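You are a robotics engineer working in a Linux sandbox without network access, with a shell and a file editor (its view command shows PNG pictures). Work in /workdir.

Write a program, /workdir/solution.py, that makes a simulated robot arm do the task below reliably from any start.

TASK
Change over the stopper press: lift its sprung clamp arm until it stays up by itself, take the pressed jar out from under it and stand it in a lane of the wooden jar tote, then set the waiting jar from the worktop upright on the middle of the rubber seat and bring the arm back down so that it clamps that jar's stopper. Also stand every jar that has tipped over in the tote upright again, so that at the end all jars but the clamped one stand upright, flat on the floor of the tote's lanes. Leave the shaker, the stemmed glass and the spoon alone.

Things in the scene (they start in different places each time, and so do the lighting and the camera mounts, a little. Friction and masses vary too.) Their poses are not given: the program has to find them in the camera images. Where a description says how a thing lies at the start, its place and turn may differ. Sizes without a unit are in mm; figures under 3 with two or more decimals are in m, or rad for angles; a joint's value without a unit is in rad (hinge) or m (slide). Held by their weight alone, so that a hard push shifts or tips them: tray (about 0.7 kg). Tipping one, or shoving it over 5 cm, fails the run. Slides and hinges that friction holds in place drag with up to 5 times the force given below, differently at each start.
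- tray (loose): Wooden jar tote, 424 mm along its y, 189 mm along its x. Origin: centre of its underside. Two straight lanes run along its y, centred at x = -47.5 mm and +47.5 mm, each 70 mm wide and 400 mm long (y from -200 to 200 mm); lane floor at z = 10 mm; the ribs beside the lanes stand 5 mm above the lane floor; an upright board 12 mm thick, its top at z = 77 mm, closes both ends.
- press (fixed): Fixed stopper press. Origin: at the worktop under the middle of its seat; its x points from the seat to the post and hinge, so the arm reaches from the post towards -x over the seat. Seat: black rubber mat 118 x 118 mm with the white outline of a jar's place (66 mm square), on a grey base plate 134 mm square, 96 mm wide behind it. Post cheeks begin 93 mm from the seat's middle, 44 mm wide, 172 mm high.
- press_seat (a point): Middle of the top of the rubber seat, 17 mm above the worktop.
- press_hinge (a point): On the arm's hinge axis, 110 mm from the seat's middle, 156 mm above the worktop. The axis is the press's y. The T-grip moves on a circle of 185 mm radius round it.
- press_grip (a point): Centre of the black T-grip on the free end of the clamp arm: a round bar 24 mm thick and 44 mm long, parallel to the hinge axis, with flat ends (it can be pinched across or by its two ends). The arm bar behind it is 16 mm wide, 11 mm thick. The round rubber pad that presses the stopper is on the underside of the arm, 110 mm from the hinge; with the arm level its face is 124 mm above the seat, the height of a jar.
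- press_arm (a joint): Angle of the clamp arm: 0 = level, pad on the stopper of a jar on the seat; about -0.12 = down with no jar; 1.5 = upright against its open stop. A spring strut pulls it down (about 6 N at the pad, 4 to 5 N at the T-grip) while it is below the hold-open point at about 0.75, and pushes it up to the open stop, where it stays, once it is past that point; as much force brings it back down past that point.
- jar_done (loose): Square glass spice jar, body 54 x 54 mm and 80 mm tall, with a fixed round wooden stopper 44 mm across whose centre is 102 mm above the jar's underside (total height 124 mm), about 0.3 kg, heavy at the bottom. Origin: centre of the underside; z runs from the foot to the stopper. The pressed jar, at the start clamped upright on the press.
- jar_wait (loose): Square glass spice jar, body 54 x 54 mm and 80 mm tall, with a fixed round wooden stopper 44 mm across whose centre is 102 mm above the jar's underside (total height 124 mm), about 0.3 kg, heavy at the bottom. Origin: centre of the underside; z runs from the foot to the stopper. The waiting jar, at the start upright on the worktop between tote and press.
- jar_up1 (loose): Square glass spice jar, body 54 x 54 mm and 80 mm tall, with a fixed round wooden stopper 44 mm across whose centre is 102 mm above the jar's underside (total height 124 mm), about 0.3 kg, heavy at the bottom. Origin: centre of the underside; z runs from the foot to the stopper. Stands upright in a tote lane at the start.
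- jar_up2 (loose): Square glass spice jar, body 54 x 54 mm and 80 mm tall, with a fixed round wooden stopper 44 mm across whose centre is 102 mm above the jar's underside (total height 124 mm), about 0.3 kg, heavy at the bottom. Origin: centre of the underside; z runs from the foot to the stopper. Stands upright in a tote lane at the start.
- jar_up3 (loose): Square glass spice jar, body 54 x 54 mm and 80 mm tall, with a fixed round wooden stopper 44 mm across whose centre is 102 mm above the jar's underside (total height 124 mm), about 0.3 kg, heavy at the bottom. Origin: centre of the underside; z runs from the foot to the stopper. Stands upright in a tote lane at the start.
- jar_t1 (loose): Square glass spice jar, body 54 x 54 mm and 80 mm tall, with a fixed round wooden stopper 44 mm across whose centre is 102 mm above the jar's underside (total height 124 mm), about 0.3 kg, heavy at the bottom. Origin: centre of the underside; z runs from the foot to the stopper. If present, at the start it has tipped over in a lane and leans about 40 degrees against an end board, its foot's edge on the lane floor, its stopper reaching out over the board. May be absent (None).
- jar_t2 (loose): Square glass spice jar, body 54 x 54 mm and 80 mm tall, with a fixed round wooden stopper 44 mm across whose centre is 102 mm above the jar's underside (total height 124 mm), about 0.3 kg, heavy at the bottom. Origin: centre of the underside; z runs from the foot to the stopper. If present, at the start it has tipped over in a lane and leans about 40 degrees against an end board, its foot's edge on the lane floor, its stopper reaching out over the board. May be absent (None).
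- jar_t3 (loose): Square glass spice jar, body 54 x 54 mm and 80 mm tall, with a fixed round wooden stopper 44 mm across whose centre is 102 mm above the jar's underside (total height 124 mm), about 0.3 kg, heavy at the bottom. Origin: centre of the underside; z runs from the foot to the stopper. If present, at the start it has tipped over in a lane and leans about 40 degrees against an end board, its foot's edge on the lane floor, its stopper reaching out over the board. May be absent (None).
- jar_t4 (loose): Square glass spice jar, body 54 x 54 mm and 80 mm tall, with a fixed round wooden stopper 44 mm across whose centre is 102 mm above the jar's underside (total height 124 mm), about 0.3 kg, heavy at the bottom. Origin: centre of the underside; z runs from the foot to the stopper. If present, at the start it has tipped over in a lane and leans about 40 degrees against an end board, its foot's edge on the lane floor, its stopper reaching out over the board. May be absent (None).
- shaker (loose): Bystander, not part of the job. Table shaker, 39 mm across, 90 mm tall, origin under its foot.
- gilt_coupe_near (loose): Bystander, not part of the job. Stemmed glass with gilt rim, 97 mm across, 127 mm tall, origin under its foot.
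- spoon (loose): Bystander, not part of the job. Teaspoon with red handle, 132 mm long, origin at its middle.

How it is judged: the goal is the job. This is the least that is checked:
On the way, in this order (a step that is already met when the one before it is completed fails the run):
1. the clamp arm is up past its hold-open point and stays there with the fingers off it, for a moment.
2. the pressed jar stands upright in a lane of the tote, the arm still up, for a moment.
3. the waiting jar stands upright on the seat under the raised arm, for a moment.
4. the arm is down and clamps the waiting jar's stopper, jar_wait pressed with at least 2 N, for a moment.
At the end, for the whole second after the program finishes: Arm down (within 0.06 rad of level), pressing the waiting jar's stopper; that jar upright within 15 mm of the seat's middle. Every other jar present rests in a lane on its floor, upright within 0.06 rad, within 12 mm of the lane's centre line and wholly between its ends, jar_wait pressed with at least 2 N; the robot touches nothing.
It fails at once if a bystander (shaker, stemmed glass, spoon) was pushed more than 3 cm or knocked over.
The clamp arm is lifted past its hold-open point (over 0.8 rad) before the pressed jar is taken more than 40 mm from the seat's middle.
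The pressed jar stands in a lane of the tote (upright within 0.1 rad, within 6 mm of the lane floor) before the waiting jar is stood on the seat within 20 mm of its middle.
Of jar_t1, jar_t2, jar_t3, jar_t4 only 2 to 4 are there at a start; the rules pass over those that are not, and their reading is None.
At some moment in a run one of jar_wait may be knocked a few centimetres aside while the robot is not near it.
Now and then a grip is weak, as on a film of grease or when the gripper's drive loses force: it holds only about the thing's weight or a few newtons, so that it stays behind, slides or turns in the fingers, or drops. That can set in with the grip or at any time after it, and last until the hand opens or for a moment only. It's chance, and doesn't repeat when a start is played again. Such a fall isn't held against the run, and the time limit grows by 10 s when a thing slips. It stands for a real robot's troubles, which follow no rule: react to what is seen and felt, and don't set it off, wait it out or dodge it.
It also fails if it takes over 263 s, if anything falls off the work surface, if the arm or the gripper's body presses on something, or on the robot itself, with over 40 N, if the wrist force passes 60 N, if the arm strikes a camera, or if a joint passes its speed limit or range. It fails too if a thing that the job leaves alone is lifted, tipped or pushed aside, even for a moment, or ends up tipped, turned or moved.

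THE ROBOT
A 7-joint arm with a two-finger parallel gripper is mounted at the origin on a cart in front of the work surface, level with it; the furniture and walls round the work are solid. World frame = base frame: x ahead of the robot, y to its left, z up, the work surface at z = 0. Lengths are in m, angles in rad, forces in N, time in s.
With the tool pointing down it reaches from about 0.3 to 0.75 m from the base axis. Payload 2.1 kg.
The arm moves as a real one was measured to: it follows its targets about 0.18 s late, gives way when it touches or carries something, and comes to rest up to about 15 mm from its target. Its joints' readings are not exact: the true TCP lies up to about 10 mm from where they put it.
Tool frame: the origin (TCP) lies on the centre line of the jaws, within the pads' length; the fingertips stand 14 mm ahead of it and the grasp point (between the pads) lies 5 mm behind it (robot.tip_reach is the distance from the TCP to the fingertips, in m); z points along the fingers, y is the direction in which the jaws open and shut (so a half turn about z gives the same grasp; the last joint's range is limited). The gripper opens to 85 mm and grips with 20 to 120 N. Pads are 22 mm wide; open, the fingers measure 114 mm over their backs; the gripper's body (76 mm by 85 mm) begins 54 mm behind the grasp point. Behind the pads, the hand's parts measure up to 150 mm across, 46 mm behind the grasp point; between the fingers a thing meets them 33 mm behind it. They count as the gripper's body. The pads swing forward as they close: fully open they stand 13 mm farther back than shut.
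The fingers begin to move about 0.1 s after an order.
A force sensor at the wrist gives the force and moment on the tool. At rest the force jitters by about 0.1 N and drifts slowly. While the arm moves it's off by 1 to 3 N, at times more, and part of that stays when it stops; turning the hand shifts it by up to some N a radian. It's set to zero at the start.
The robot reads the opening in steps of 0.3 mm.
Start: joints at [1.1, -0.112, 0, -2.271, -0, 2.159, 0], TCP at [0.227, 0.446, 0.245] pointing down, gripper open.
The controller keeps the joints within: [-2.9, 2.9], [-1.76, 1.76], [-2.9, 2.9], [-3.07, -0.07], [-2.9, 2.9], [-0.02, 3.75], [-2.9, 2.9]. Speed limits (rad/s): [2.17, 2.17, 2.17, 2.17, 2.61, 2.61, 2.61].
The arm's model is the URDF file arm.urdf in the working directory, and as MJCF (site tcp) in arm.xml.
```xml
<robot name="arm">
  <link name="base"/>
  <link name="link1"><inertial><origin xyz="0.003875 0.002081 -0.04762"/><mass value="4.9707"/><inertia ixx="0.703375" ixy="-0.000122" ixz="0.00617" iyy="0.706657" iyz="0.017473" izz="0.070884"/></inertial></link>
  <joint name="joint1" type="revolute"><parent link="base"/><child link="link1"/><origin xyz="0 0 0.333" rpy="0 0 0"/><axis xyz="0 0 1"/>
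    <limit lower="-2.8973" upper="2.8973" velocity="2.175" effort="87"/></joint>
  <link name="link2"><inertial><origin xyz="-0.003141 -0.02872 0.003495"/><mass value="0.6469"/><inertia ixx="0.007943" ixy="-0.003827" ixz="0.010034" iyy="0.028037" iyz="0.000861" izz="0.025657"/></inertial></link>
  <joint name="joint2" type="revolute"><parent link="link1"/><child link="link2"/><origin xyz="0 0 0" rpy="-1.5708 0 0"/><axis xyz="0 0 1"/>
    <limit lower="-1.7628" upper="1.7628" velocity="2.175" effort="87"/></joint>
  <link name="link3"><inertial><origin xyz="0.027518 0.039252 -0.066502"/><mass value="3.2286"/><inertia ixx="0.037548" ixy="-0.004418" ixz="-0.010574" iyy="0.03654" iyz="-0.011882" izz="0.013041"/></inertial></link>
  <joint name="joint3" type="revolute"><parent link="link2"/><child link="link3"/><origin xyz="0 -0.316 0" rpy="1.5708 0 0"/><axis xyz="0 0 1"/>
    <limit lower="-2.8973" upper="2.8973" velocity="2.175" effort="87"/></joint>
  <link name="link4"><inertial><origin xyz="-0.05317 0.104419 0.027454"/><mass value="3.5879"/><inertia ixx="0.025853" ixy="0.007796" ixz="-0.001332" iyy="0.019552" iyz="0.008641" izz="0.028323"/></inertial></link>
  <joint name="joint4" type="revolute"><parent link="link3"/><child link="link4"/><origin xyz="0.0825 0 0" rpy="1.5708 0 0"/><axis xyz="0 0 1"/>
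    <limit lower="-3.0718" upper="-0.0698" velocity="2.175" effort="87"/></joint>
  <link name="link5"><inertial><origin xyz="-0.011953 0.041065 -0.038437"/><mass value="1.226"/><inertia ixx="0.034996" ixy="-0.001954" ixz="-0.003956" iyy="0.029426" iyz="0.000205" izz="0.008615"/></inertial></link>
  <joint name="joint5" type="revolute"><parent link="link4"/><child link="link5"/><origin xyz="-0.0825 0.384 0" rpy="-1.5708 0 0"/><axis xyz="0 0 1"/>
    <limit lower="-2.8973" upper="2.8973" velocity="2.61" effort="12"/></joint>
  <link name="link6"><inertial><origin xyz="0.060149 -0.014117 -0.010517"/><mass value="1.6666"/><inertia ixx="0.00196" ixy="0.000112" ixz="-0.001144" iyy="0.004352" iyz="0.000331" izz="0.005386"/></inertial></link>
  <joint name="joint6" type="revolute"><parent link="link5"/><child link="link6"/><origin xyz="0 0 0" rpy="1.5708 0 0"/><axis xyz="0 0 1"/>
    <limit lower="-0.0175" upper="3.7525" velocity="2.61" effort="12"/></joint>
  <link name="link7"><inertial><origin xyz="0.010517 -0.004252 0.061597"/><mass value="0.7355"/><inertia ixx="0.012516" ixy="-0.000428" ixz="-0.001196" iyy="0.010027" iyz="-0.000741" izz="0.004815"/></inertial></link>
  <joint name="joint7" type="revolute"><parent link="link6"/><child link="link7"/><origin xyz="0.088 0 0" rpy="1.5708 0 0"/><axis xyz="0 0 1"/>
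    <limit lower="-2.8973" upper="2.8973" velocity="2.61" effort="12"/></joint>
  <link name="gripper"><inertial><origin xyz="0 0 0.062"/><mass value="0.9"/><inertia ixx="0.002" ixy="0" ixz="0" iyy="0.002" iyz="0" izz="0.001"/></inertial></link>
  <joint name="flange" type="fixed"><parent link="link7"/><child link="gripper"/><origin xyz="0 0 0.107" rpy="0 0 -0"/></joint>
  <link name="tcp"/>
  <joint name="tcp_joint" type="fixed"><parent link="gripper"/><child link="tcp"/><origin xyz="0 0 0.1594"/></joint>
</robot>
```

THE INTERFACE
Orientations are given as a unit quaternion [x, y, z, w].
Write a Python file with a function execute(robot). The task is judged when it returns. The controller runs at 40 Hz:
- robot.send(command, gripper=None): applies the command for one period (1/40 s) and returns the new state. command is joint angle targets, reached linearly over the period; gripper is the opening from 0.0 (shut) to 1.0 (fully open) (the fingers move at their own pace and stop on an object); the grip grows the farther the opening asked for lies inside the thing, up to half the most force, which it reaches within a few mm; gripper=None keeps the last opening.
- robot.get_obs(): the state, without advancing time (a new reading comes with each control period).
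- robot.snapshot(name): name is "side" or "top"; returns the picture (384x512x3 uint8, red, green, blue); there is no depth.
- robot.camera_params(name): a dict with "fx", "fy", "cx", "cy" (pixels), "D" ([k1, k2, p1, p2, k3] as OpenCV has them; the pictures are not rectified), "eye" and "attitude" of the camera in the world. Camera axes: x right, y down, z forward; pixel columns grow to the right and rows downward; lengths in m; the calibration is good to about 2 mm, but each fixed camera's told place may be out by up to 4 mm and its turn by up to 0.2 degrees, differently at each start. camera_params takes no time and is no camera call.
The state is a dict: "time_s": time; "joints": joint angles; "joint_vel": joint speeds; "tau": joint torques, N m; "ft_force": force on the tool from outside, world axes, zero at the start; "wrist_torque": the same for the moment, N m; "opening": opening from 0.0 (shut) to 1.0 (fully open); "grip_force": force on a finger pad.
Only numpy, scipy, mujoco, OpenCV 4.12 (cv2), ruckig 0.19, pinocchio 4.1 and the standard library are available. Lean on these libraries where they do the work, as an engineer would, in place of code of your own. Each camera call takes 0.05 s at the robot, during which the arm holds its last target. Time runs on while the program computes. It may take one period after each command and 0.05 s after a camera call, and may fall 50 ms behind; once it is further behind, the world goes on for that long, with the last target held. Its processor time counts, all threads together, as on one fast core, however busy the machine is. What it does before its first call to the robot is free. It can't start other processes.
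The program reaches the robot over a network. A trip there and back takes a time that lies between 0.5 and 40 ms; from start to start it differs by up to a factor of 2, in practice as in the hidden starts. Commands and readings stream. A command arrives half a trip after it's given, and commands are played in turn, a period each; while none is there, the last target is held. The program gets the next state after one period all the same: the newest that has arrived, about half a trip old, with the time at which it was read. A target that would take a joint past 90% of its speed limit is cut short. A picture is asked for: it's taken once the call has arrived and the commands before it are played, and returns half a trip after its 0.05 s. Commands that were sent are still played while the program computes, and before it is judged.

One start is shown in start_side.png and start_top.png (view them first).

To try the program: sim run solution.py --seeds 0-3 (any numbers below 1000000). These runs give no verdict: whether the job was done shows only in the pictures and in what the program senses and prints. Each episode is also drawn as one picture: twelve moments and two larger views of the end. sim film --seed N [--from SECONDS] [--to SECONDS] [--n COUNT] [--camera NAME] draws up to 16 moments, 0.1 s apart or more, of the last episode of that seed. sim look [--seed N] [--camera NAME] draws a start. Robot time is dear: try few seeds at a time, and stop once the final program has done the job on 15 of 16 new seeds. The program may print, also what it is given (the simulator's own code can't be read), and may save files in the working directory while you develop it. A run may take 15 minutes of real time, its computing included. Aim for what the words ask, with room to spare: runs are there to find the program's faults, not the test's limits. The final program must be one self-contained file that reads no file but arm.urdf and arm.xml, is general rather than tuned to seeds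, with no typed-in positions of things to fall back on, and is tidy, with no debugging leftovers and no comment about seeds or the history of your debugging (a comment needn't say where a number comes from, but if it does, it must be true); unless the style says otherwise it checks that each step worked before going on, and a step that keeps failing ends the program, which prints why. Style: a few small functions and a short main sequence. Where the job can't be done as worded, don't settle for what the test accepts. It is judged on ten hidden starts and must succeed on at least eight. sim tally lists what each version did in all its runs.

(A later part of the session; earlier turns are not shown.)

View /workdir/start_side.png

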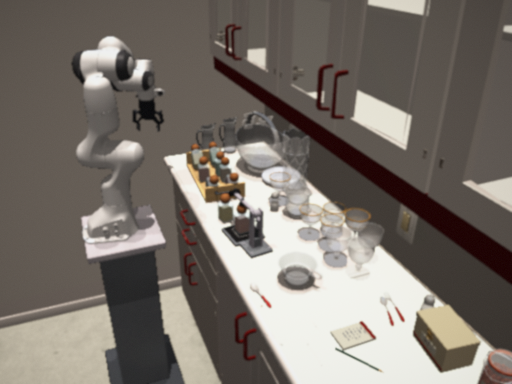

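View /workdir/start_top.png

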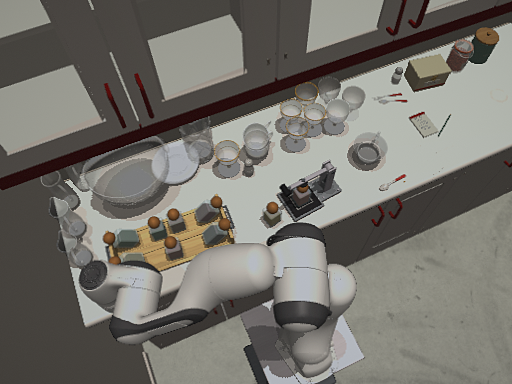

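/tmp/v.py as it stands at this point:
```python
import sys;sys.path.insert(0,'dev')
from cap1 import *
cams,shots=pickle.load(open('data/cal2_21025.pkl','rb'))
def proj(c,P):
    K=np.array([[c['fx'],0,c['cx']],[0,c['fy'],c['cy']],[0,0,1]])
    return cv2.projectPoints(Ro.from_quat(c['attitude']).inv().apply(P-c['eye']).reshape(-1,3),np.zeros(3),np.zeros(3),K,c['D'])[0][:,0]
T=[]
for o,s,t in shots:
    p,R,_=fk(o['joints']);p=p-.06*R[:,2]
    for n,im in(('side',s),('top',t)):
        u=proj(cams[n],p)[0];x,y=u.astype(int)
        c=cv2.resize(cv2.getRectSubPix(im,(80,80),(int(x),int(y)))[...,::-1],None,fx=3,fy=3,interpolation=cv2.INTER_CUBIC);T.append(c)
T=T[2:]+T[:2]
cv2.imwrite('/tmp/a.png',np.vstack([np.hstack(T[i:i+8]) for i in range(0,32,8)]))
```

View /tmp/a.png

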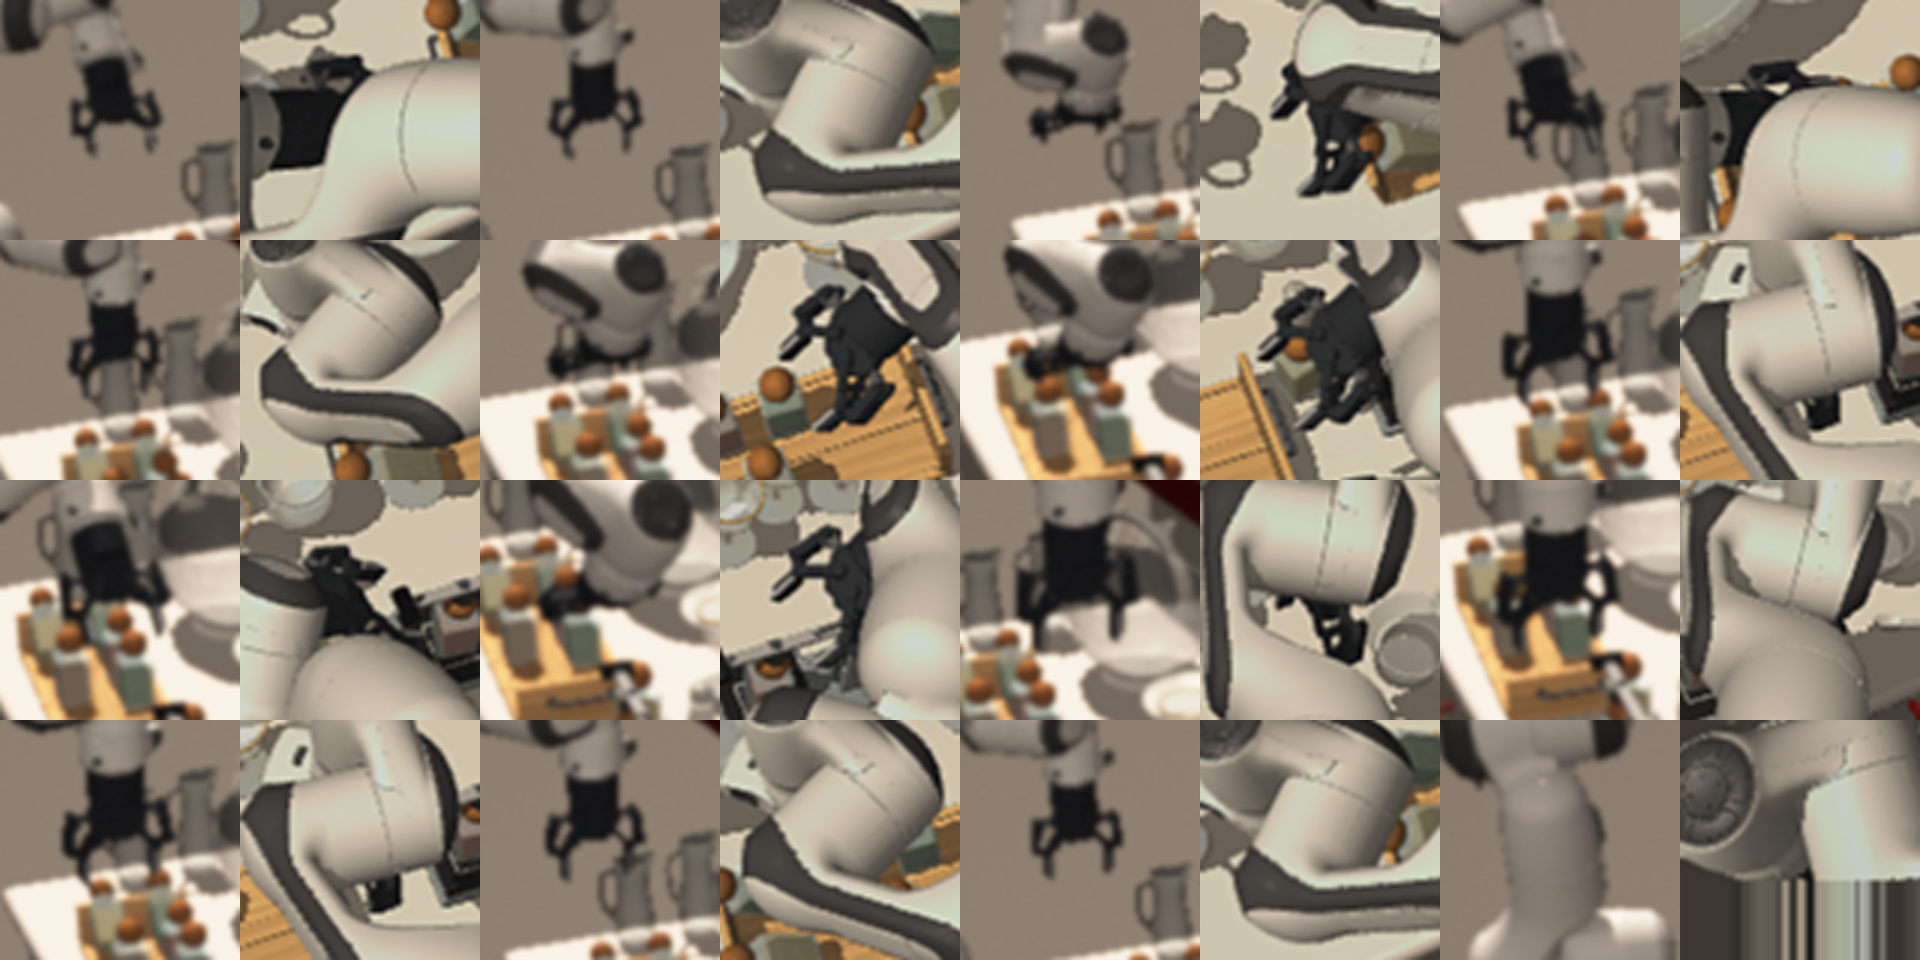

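```bash
cd /workdir; cat > dev/p2_cal.py <<'E'
# ---------------------------------------------------------------- cameras and calibration

class Camera:
    def __init__(self, robot, name):
        told = robot.camera_params(name)
        self.robot, self.name = robot, name
        self.focal, self.centre = np.array([told["fx"], told["fy"]]), np.array([told["cx"], told["cy"]])
        self.distortion = np.array(told["D"], float)
        self.told = np.array(told["eye"], float), Rotation.from_quat(told["attitude"]).as_matrix()
        self.correct(np.zeros(6))

    def correct(self, error):
        self.eye, self.rot = self.told[0] + error[:3], turn(*error[3:]) @ self.told[1]

    def picture(self):
        return self.robot.snapshot(self.name).astype(np.float32)

    def project(self, points):
        local = (points - self.eye) @ self.rot
        flat = local[..., :2] / local[..., 2:]
        r2 = (flat ** 2).sum(-1, keepdims=True)
        k1, k2, _, _, k3 = self.distortion
        return flat * (1 + r2 * (k1 + r2 * (k2 + r2 * k3))) * self.focal + self.centre

    def lift(self, pixel, height):
        """The point(s) at the given height(s) seen at a pixel."""
        flat = (np.asarray(pixel, float) - self.centre) / self.focal
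        ray = self.rot @ np.r_[cv2.undistortPoints(flat.reshape(1, 1, 2), np.eye(3), self.distortion).ravel(), 1]
        return self.eye + ray * ((np.asarray(height)[..., None] - self.eye[2]) / ray[2])


def box(xs, ys, zs):
    return np.array(list(itertools.product(xs, ys, zs)), float)


def open_hand_parts():
    """Convex pieces of the open gripper in the tool frame."""
    def link(a, b, half_width, radius):
        rim = radius * np.array([[np.cos(t), np.sin(t)] for t in np.arange(8) * np.pi / 4])
        return np.array([[x, *p] for x in (-half_width, half_width) for p in np.r_[rim + a, rim + b]])

    base = [[37.5 * np.cos(t), 37.5 * np.sin(t), z] for t in np.arange(16) * np.pi / 8 for z in (-159, -120)]
    finger = [link((31, -94), (62, -98), 10, 6), link((62, -98), (68, -50), 10, 5), link((13, -88), (50, -44), 19, 5),
              link((68, -50), (52, -40), 13, 6), box((-11, 11), (43, 54), (-40, 1))]
    parts = [np.r_[base, box((-30, 30), (-38, 38), (-100, -78))]] + finger + [p * [1, -1, 1] for p in finger]
    return [p / 1000 for p in parts]


def find_hand(camera, picture, background, q):
    """Pixel offset of the black gripper from where the joint angles q put it, and the share of it seen."""
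    zoom, half, reach = 4, 40, 6
    pos, rot, _ = forward(q)
    corner = camera.project(pos - 0.07 * rot[:, 2]).round() - half
    shape = np.zeros((2 * half * zoom,) * 2, np.uint8)
    for part in open_hand_parts():
        outline = (camera.project(pos + part @ rot.T) - corner + 0.5) * zoom - 0.5
        cv2.fillConvexPoly(shape, cv2.convexHull((outline * 16).astype(np.int32)), 1, shift=4)
    shape = cv2.GaussianBlur(shape.astype(np.float32), (0, 0), 0.8 * zoom)

    def cut(image):
        return cv2.getRectSubPix(image.mean(2), (2 * (half + reach),) * 2, tuple(corner + half - 0.5))

    def enlarge(image):
        return cv2.resize(image.astype(np.float32), None, fx=zoom, fy=zoom)

    black, seen, behind = 28, cut(picture), cut(background)
    cover = enlarge(np.clip((behind - seen) / np.maximum(behind - black, 1), 0, 1) ** GAM)
    weight = enlarge(np.clip((behind - black - 15) / 40, 0, 1))
    match = cv2.matchTemplate(weight * cover, shape, cv2.TM_CCORR)
    cost = cv2.matchTemplate(weight, shape ** 2, cv2.TM_CCORR) - 2 * match
    best = cv2.minMaxLoc(cost)[2]
    return np.array(best) / zoom - reach, -cost.min() / (shape ** 2).sum(), cover[best[1]:,best[0]:][:320,:320],shape
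GAM=1.5
E
cat > /tmp/c.py <<'E'
import pickle,sys
exec(''.join(open(f'dev/{n}.py').read() for n in('p0_head','p1_arm','p2_cal')))
np.set_printoptions(suppress=True,linewidth=200,precision=2)
class Fake:
    def __init__(s,c):s.c=c
    def camera_params(s,n):return s.c[n]
T=[]
for f in('21025','21532'):
    cams,shots=pickle.load(open(f'data/cal2_{f}.pkl','rb'));C=[Camera(Fake(cams),n) for n in('side','top')]
    obs=[]
    for i,s in enumerate(shots[1:]):
        for c in(0,1):
            if (c==0 and i in(2,5,6,9)) or (c==1 and i not in(5,6)):continue
            q=s[0]['joints'];d,sh,cov,shape=find_hand(C[c],s[1+c].astype('f4'),shots[0][1+c].astype('f4'),q)
            p,R,_=forward(q);obs.append((i,c,q,C[c].project(p-.08*R[:,2])+d,d,sh))
            T.append(np.dstack([shape,cov,cov])[30:-30,30:-30]*255)
    sig=np.r_[[.005]*7,[.0025]*3,[.002]*3,[.0025]*3,[.002]*3]
    def res(z):
        x=z*sig;C[0].correct(x[7:13]);C[1].correct(x[13:]);r=[]
        for i,c,q,u,*_ in obs:
            p,R,_=forward(q+x[:7]);r+=list((C[c].project(p-.08*R[:,2])-u)/.25)
        return np.r_[r,z]
    r=least_squares(res,sig*0);print(r.x*sig*1000)
    for o,e in zip(obs,r.fun[:-19].reshape(-1,2)*.25):print(o[0],o[1],o[4],round(o[5],2),e)
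    # error of a pick located by the top camera
    for P in([.45,.42,.11],[.53,.05,.11],[.45,-.27,.12]):
        P=np.array(P);q=inverse(P,hand_down(),PARK)
        def g(z):
            x=z*sig;C[1].correct(x[13:]);p=forward(q+x[:7])[0];u=C[1].project(p);C[1].correct(np.zeros(6));return np.r_[C[1].lift(u,.11)[:2]-P[:2],p[2]-P[2]]
        G=np.array([(g(r.x+e*.1)-g(r.x))/.1 for e in np.eye(19)]).T
        print('shift',g(r.x)*1000,'sd',np.sqrt(np.diag(G@np.linalg.inv(r.jac.T@r.jac)@G.T))*1000)
T=T[:13]+T[-8:]
cv2.imwrite('/tmp/a.png',np.vstack([np.hstack(T[i:i+7]) for i in range(0,21,7)]))
E
python /tmp/c.py
```

View /tmp/a.png

```text
[ 4.51  0.68  1.55 -3.24  0.03 -5.67  0.    0.83  0.08  0.38 -0.94 -1.34 -1.2  -1.49 -0.22 -1.71  0.48  1.82 -0.65]
0 0 [-1.75 -0.25] 0.64 [0.08 0.42]
1 0 [-1.5  0.5] 0.51 [-0.22 -0.1 ]
3 0 [-2.   -0.25] 0.64 [0.38 0.39]
4 0 [-1.75  0.75] 0.5 [-0.04 -0.4 ]
5 1 [-1.5  0. ] 0.43 [ 0.24 -0.18]
6 1 [-1.25 -0.75] 0.29 [-0.22  0.25]
7 0 [-1.5  0.5] 0.55 [-0.02 -0.19]
8 0 [-1.75  0.  ] 0.63 [0.28 0.16]
10 0 [-1.    0.25] 0.42 [-0.21  0.01]
11 0 [-1.25  0.25] 0.5 [-0.03 -0.11]
12 0 [-1.5   0.25] 0.53 [-0.01  0.06]
13 0 [-1.75  0.5 ] 0.52 [ 0.08 -0.12]
14 0 [-1.5  0.5] 0.55 [-0.22 -0.11]
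shift [-0.76  0.56 -2.25] sd [1.78 2.03 2.  ]
shift [ 1.05  2.82 -2.11] sd [1.52 0.98 1.76]
shift [ 8.11  0.73 -2.12] sd [1.43 1.02 1.75]
[ 5.67  1.63  1.52 -8.19  0.21 -4.79  0.    0.62  2.1   1.93  0.08 -1.27 -1.41  1.32  0.33  0.48  0.27 -1.19  0.18]
0 0 [-2.  1.] 0.35 [0.27 0.51]
1 0 [-1.75  2.  ] 0.55 [-0.09 -0.14]
3 0 [-2.    1.25] 0.27 [0.28 0.27]
4 0 [-1.75  2.  ] 0.46 [-0.24 -0.21]
5 1 [0. 3.] 0.44 [-0.01 -0.07]
6 1 [-0.5  2.5] 0.57 [-0.02  0.04]
7 0 [-1.75  2.  ] 0.45 [ 0.11 -0.14]
8 0 [-1.75  1.75] 0.22 [ 0.06 -0.08]
10 0 [-1.  2.] 0.35 [-0.17 -0.05]
11 0 [-1.25  1.75] 0.38 [-0.14 -0.04]
12 0 [-1.75  2.  ] 0.44 [ 0.12 -0.14]
13 0 [-1.75  1.75] 0.5 [-0.05  0.12]
14 0 [-1.75  2.  ] 0.56 [-0.09 -0.14]
shift [-12.73  -2.27  -4.79] sd [1.76 2.02 1.99]
shift [-12.06   3.1   -4.44] sd [1.5  0.96 1.75]
shift [-4.19  3.91 -4.46] sd [1.41 1.01 1.73]
[ WARN:0@1.314] global loadsave.cpp:1063 imwrite_ Unsupported depth image for selected encoder is fallbacked to CV_8U.
```

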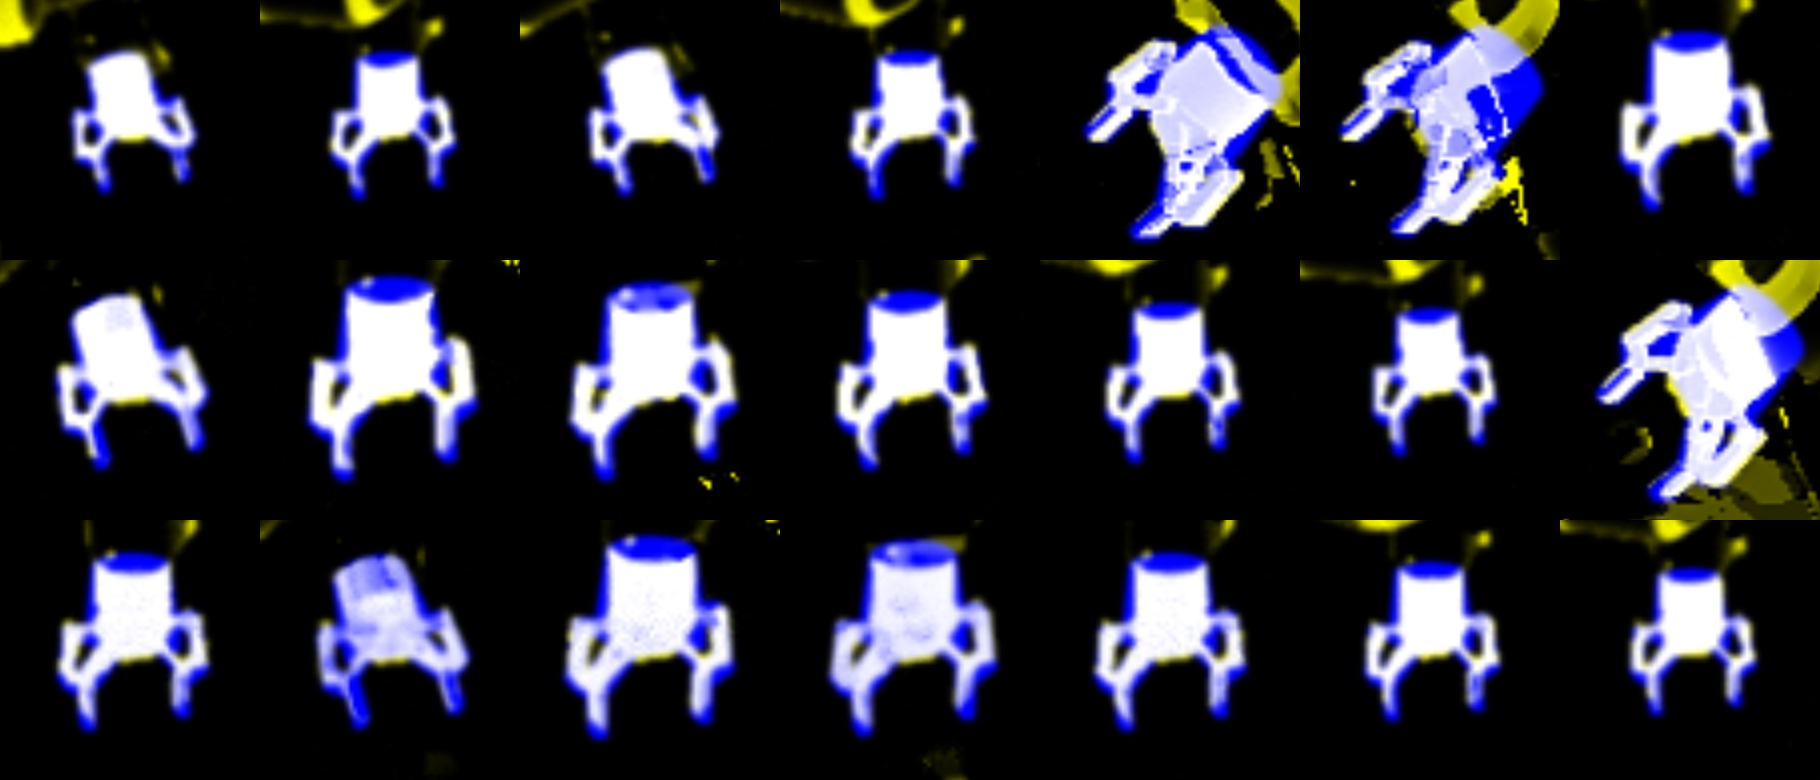

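```bash
cd /workdir; cat > dev/t3.py <<'E'
import pickle
def execute(robot):
    cams={c:robot.camera_params(c) for c in('side','top')};shots=[];a=Arm(robot)
    a.swing(PARK);a.wait(.2);shots.append((robot.get_obs(),robot.snapshot('side'),robot.snapshot('top')))
    pickle.dump((cams,shots),open(f'data/park_{int(cams["top"]["eye"][1]*1e5)}.pkl','wb'));print(int(cams["top"]["eye"][1]*1e5))
E
cat dev/p0_head.py dev/p1_arm.py dev/t3.py > dev/run.py; sim run dev/run.py --seeds 5-24 | grep -v -e peaks -e printed -e drawn | paste - -
python - <<'E'
s=open('dev/p2_cal.py').read()
a=s.index("    base = [[");b=s.index("    return [p / 1000")
s=s[:a]+'''    base = [[H[0] * np.cos(t), H[0] * np.sin(t), z] for t in np.arange(16) * np.pi / 8 for z in (-159, H[1])]
    finger = [link((31, H[2]), H[3:5], H[5], H[6]), link(H[3:5], H[7:9], H[9], H[10]), link((13, -88), H[11:13], H[13], H[14]),
              link(H[7:9], H[15:17], H[17], H[18]), box((-11, 11), H[19:21], (-40, H[21]))]
    parts = [np.r_[base, box((-H[22], H[22]), (-H[23], H[23]), (-100, H[24]))]] + finger + [p * [1, -1, 1] for p in finger]
'''+s[b:]+"H=np.array([37.5,-120,-94,62,-98,10,6,68,-50,10,5,50,-44,19,5,52,-40,13,6,43,54,1,30,38,-78.])\n"
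s=s.replace("    match = cv2","""    flange = [[0.05 * np.cos(t), 0.05 * np.sin(t), z] for t in np.arange(16) * np.pi / 8 for z in (-0.15, -0.3)]
    outline = (camera.project(pos + flange @ rot.T) - corner + reach) * zoom
    cv2.fillConvexPoly(weight, cv2.convexHull(outline.astype(np.int32)), 0)
    match = cv2""").replace("-cost.min() / (shape ** 2).sum(),","-cost.min(),").replace("GAM=1.5","GAM=1.2")
open('/tmp/p2.py','w').write(s)
E
cat > /tmp/c2.py <<'E'
import pickle,sys
from multiprocessing import Pool
exec(''.join(open(n).read() for n in('dev/p0_head.py','dev/p1_arm.py','/tmp/p2.py')))
cv2.setNumThreads(0)
class Fake:
    def __init__(s,c):s.c=c
    def camera_params(s,n):return s.c[n]
A=[]
for f in('21025','21532'):
    cams,shots=pickle.load(open(f'data/cal2_{f}.pkl','rb'));C=[Camera(Fake(cams),n) for n in('side','top')]
    for i,s in enumerate(shots[1:]):
        for c in(0,1):
            if (c==0 and i in(2,5,6,9,12,14,13)) or (c==1 and i not in(5,6)):continue
            A.append((C[c],s[1+c].astype('f4'),shots[0][1+c].astype('f4'),s[0]['joints']))
H0=H.copy()
def f(h):
    H[:]=h;return sum(find_hand(*a)[1] for a in A)/len(A)-1.0*((h-H0)**2).sum()
P=Pool(4);h=H0.copy()
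for it in range(3):
    for k in range(len(h)):
        c=[h]+[h+d*np.eye(len(h))[k] for d in(-2,-1,1,2)];r=P.map(f,c);h=c[np.argmax(r)]
    print(max(r),h.tolist())
E
OMP_NUM_THREADS=1 python /tmp/c2.py
```

```text
seed 5: ran (2.77 s)	    21587
seed 6: ran (2.74 s)	    19664
seed 7: ran (2.73 s)	    22680
seed 8: ran (2.77 s)	    22327
seed 9: ran (2.75 s)	    20996
seed 10: ran (2.75 s)	    21334
seed 11: ran (2.73 s)	    21443
seed 12: ran (2.77 s)	    20788
seed 13: ran (2.73 s)	    20113
seed 14: ran (2.77 s)	    20987
seed 15: ran (2.73 s)	    20053
seed 16: ran (2.73 s)	    21098
seed 17: ran (2.73 s)	    22314
seed 18: ran (2.74 s)	    20409
seed 19: ran (2.77 s)	    20554
seed 20: ran (2.74 s)	    22258
seed 21: ran (2.77 s)	    20490
seed 22: ran (2.73 s)	    20917
seed 23: ran (2.77 s)	    21789
seed 24: ran (2.76 s)	    21462
20 run	
6502.9970703125 [35.5, -120.0, -93.0, 61.0, -96.0, 8.0, 4.0, 68.0, -52.0, 11.0, 5.0, 50.0, -44.0, 17.0, 3.0, 50.0, -42.0, 11.0, 4.0, 45.0, 52.0, -1.0, 28.0, 36.0, -76.0]
6665.37646484375 [33.5, -120.0, -94.0, 62.0, -97.0, 7.0, 3.0, 68.0, -51.0, 11.0, 5.0, 51.0, -45.0, 18.0, 3.0, 51.0, -42.0, 11.0, 3.0, 47.0, 50.0, -1.0, 26.0, 34.0, -74.0]
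6712.0576171875 [34.5, -120.0, -94.0, 62.0, -97.0, 8.0, 2.0, 68.0, -52.0, 11.0, 5.0, 51.0, -45.0, 18.0, 3.0, 52.0, -41.0, 11.0, 3.0, 47.0, 50.0, -1.0, 25.0, 32.0, -73.0]
```

```bash
cd /workdir; cat > /tmp/v.py <<'E'
import pickle,glob,cv2,numpy as np
F=sorted(glob.glob('data/park_*'))
T=[cv2.resize(pickle.load(open(f,'rb'))[1][0][2][150:310,80:360,::-1],None,fx=1.8,fy=1.8,interpolation=cv2.INTER_CUBIC) for f in F]
cv2.imwrite('/tmp/a.png',np.vstack([np.hstack(T[i:i+4]) for i in range(0,20,4)]))
T=[cv2.resize(pickle.load(open(f,'rb'))[1][0][2][160:240,250:350,::-1],None,fx=7,fy=7,interpolation=cv2.INTER_CUBIC) for f in F]
cv2.imwrite('/tmp/b.png',np.vstack([np.hstack(T[i:i+3]) for i in range(0,6,3)]))
E
python /tmp/v.py
```

View /tmp/a.png

View /tmp/b.png

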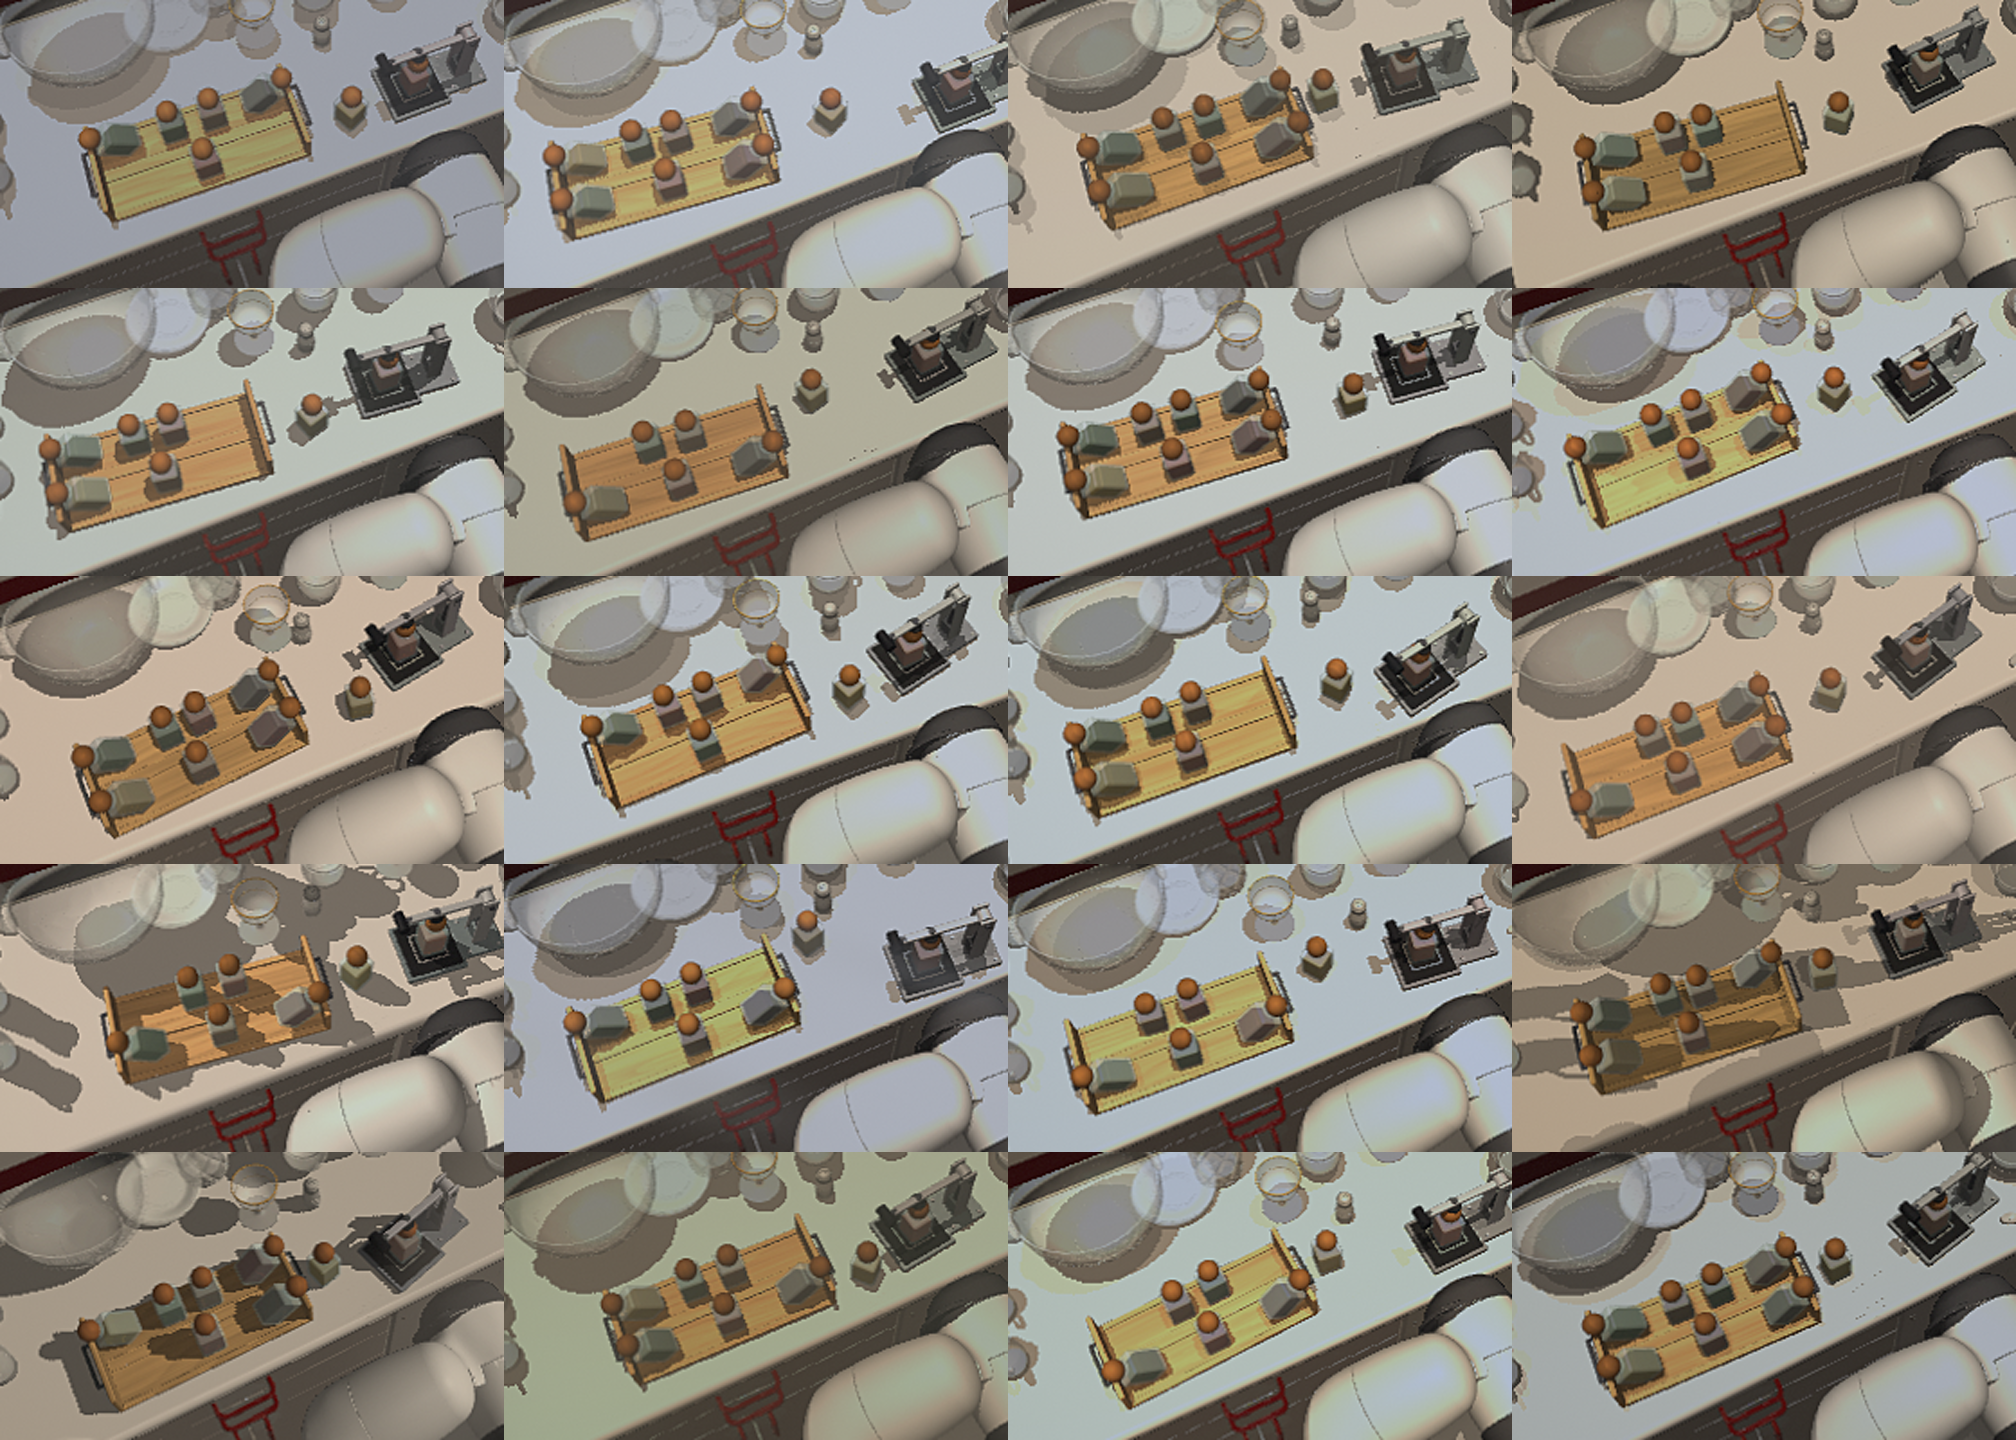

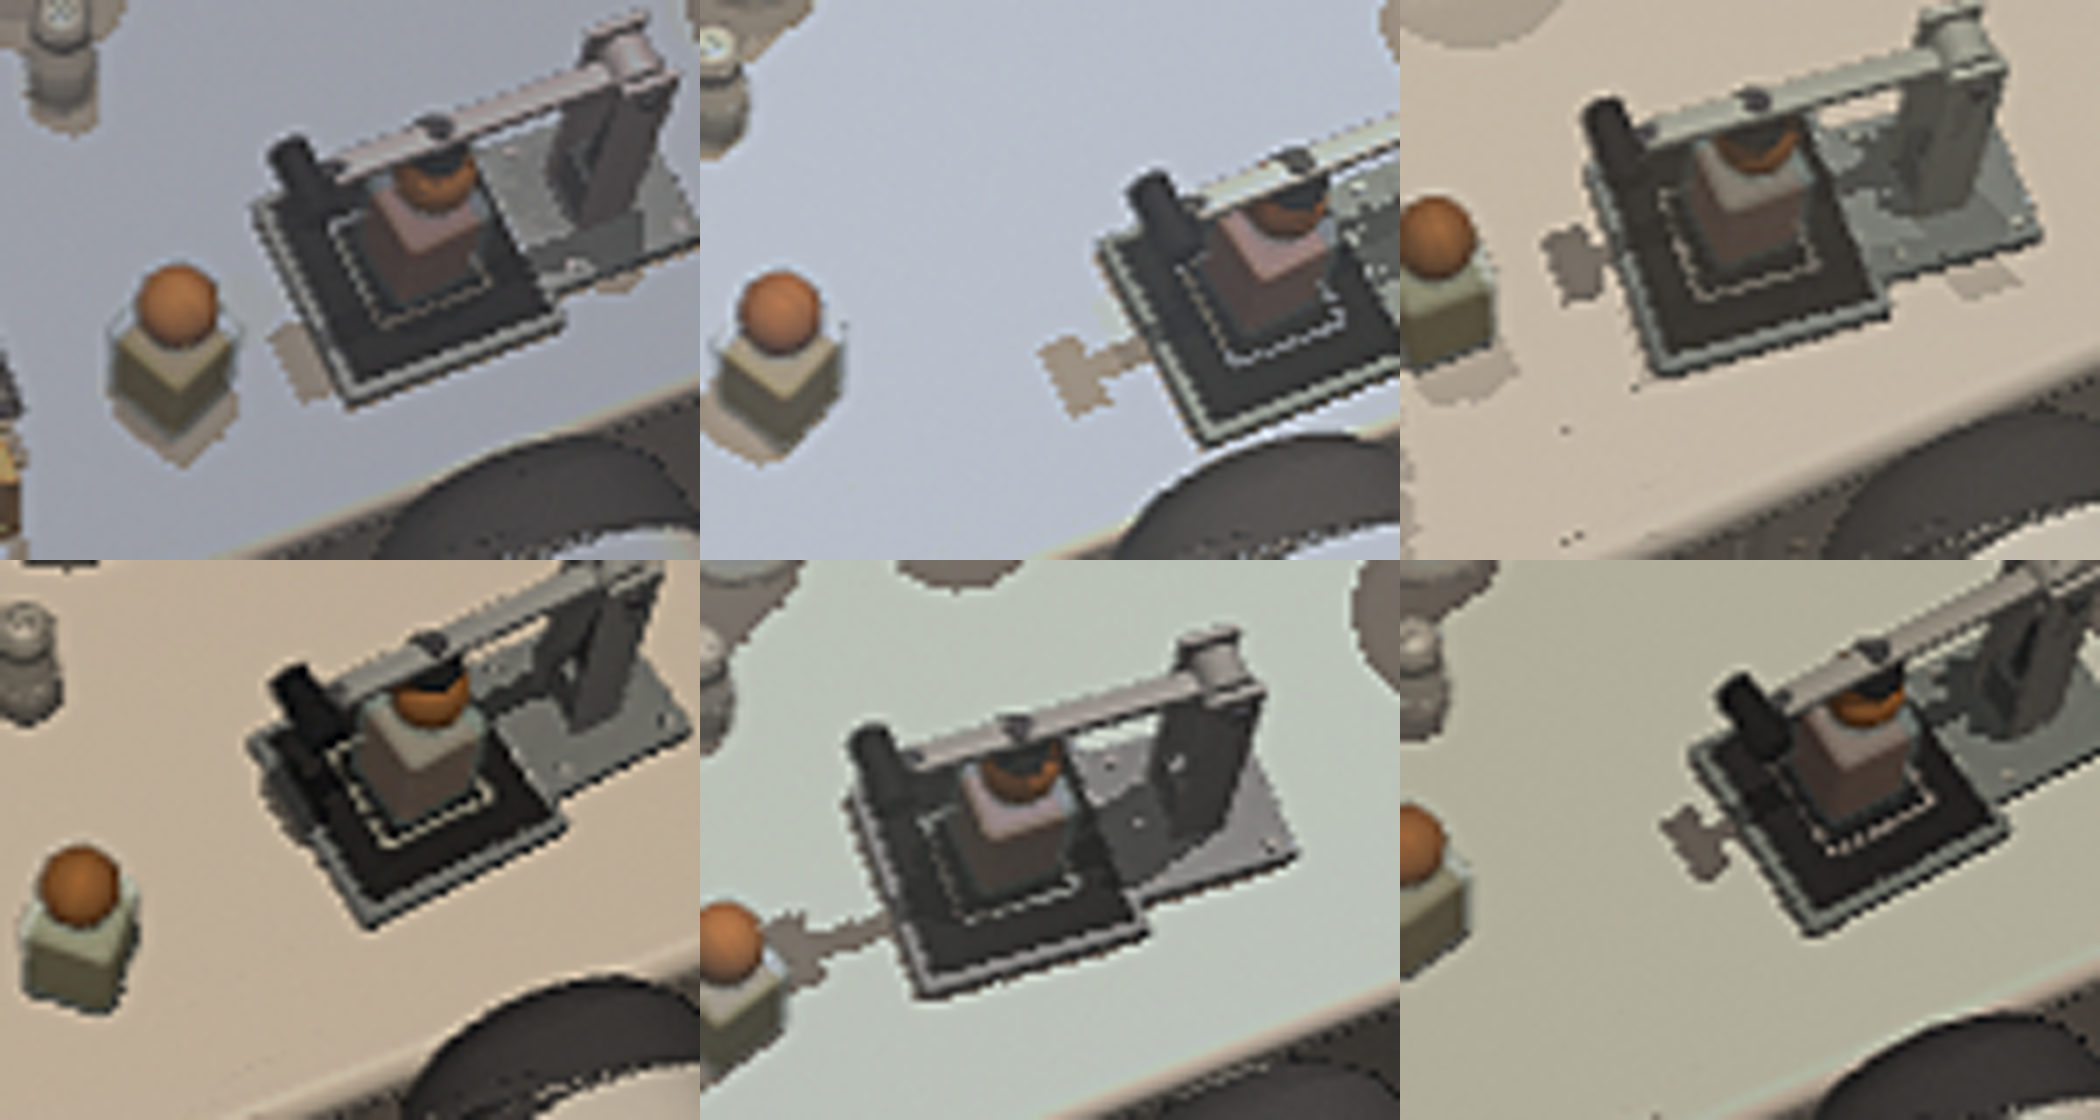

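```bash
cd /workdir; cat > /tmp/v.py <<'E'
import pickle,glob,cv2,numpy as np
F=sorted(glob.glob('data/park_*'));T=[]
for i in(0,5,11,12,15,16,17):
    s=pickle.load(open(F[i],'rb'))[1][0];row=[]
    for im in(s[2][150:310,80:360],s[1][120:280,170:290]):
        L=np.log(im+4.);w=L[...,0]-L[...,2];r=L[...,0]-L[...,1]
        b=im.mean(2)>np.percentile(im.mean(2),70)
        w-=np.median(w[b]);r-=np.median(r[b]);row+=[r*400+20]+([w*200+20,(r-.25*w)*600+60] if len(row)==0 else [])
    T.append(np.hstack(row))
cv2.imwrite('/tmp/a.png',cv2.resize(np.clip(np.vstack(T),0,255).astype('u1'),None,fx=2,fy=2))
E
python /tmp/v.py
```

View /tmp/a.png

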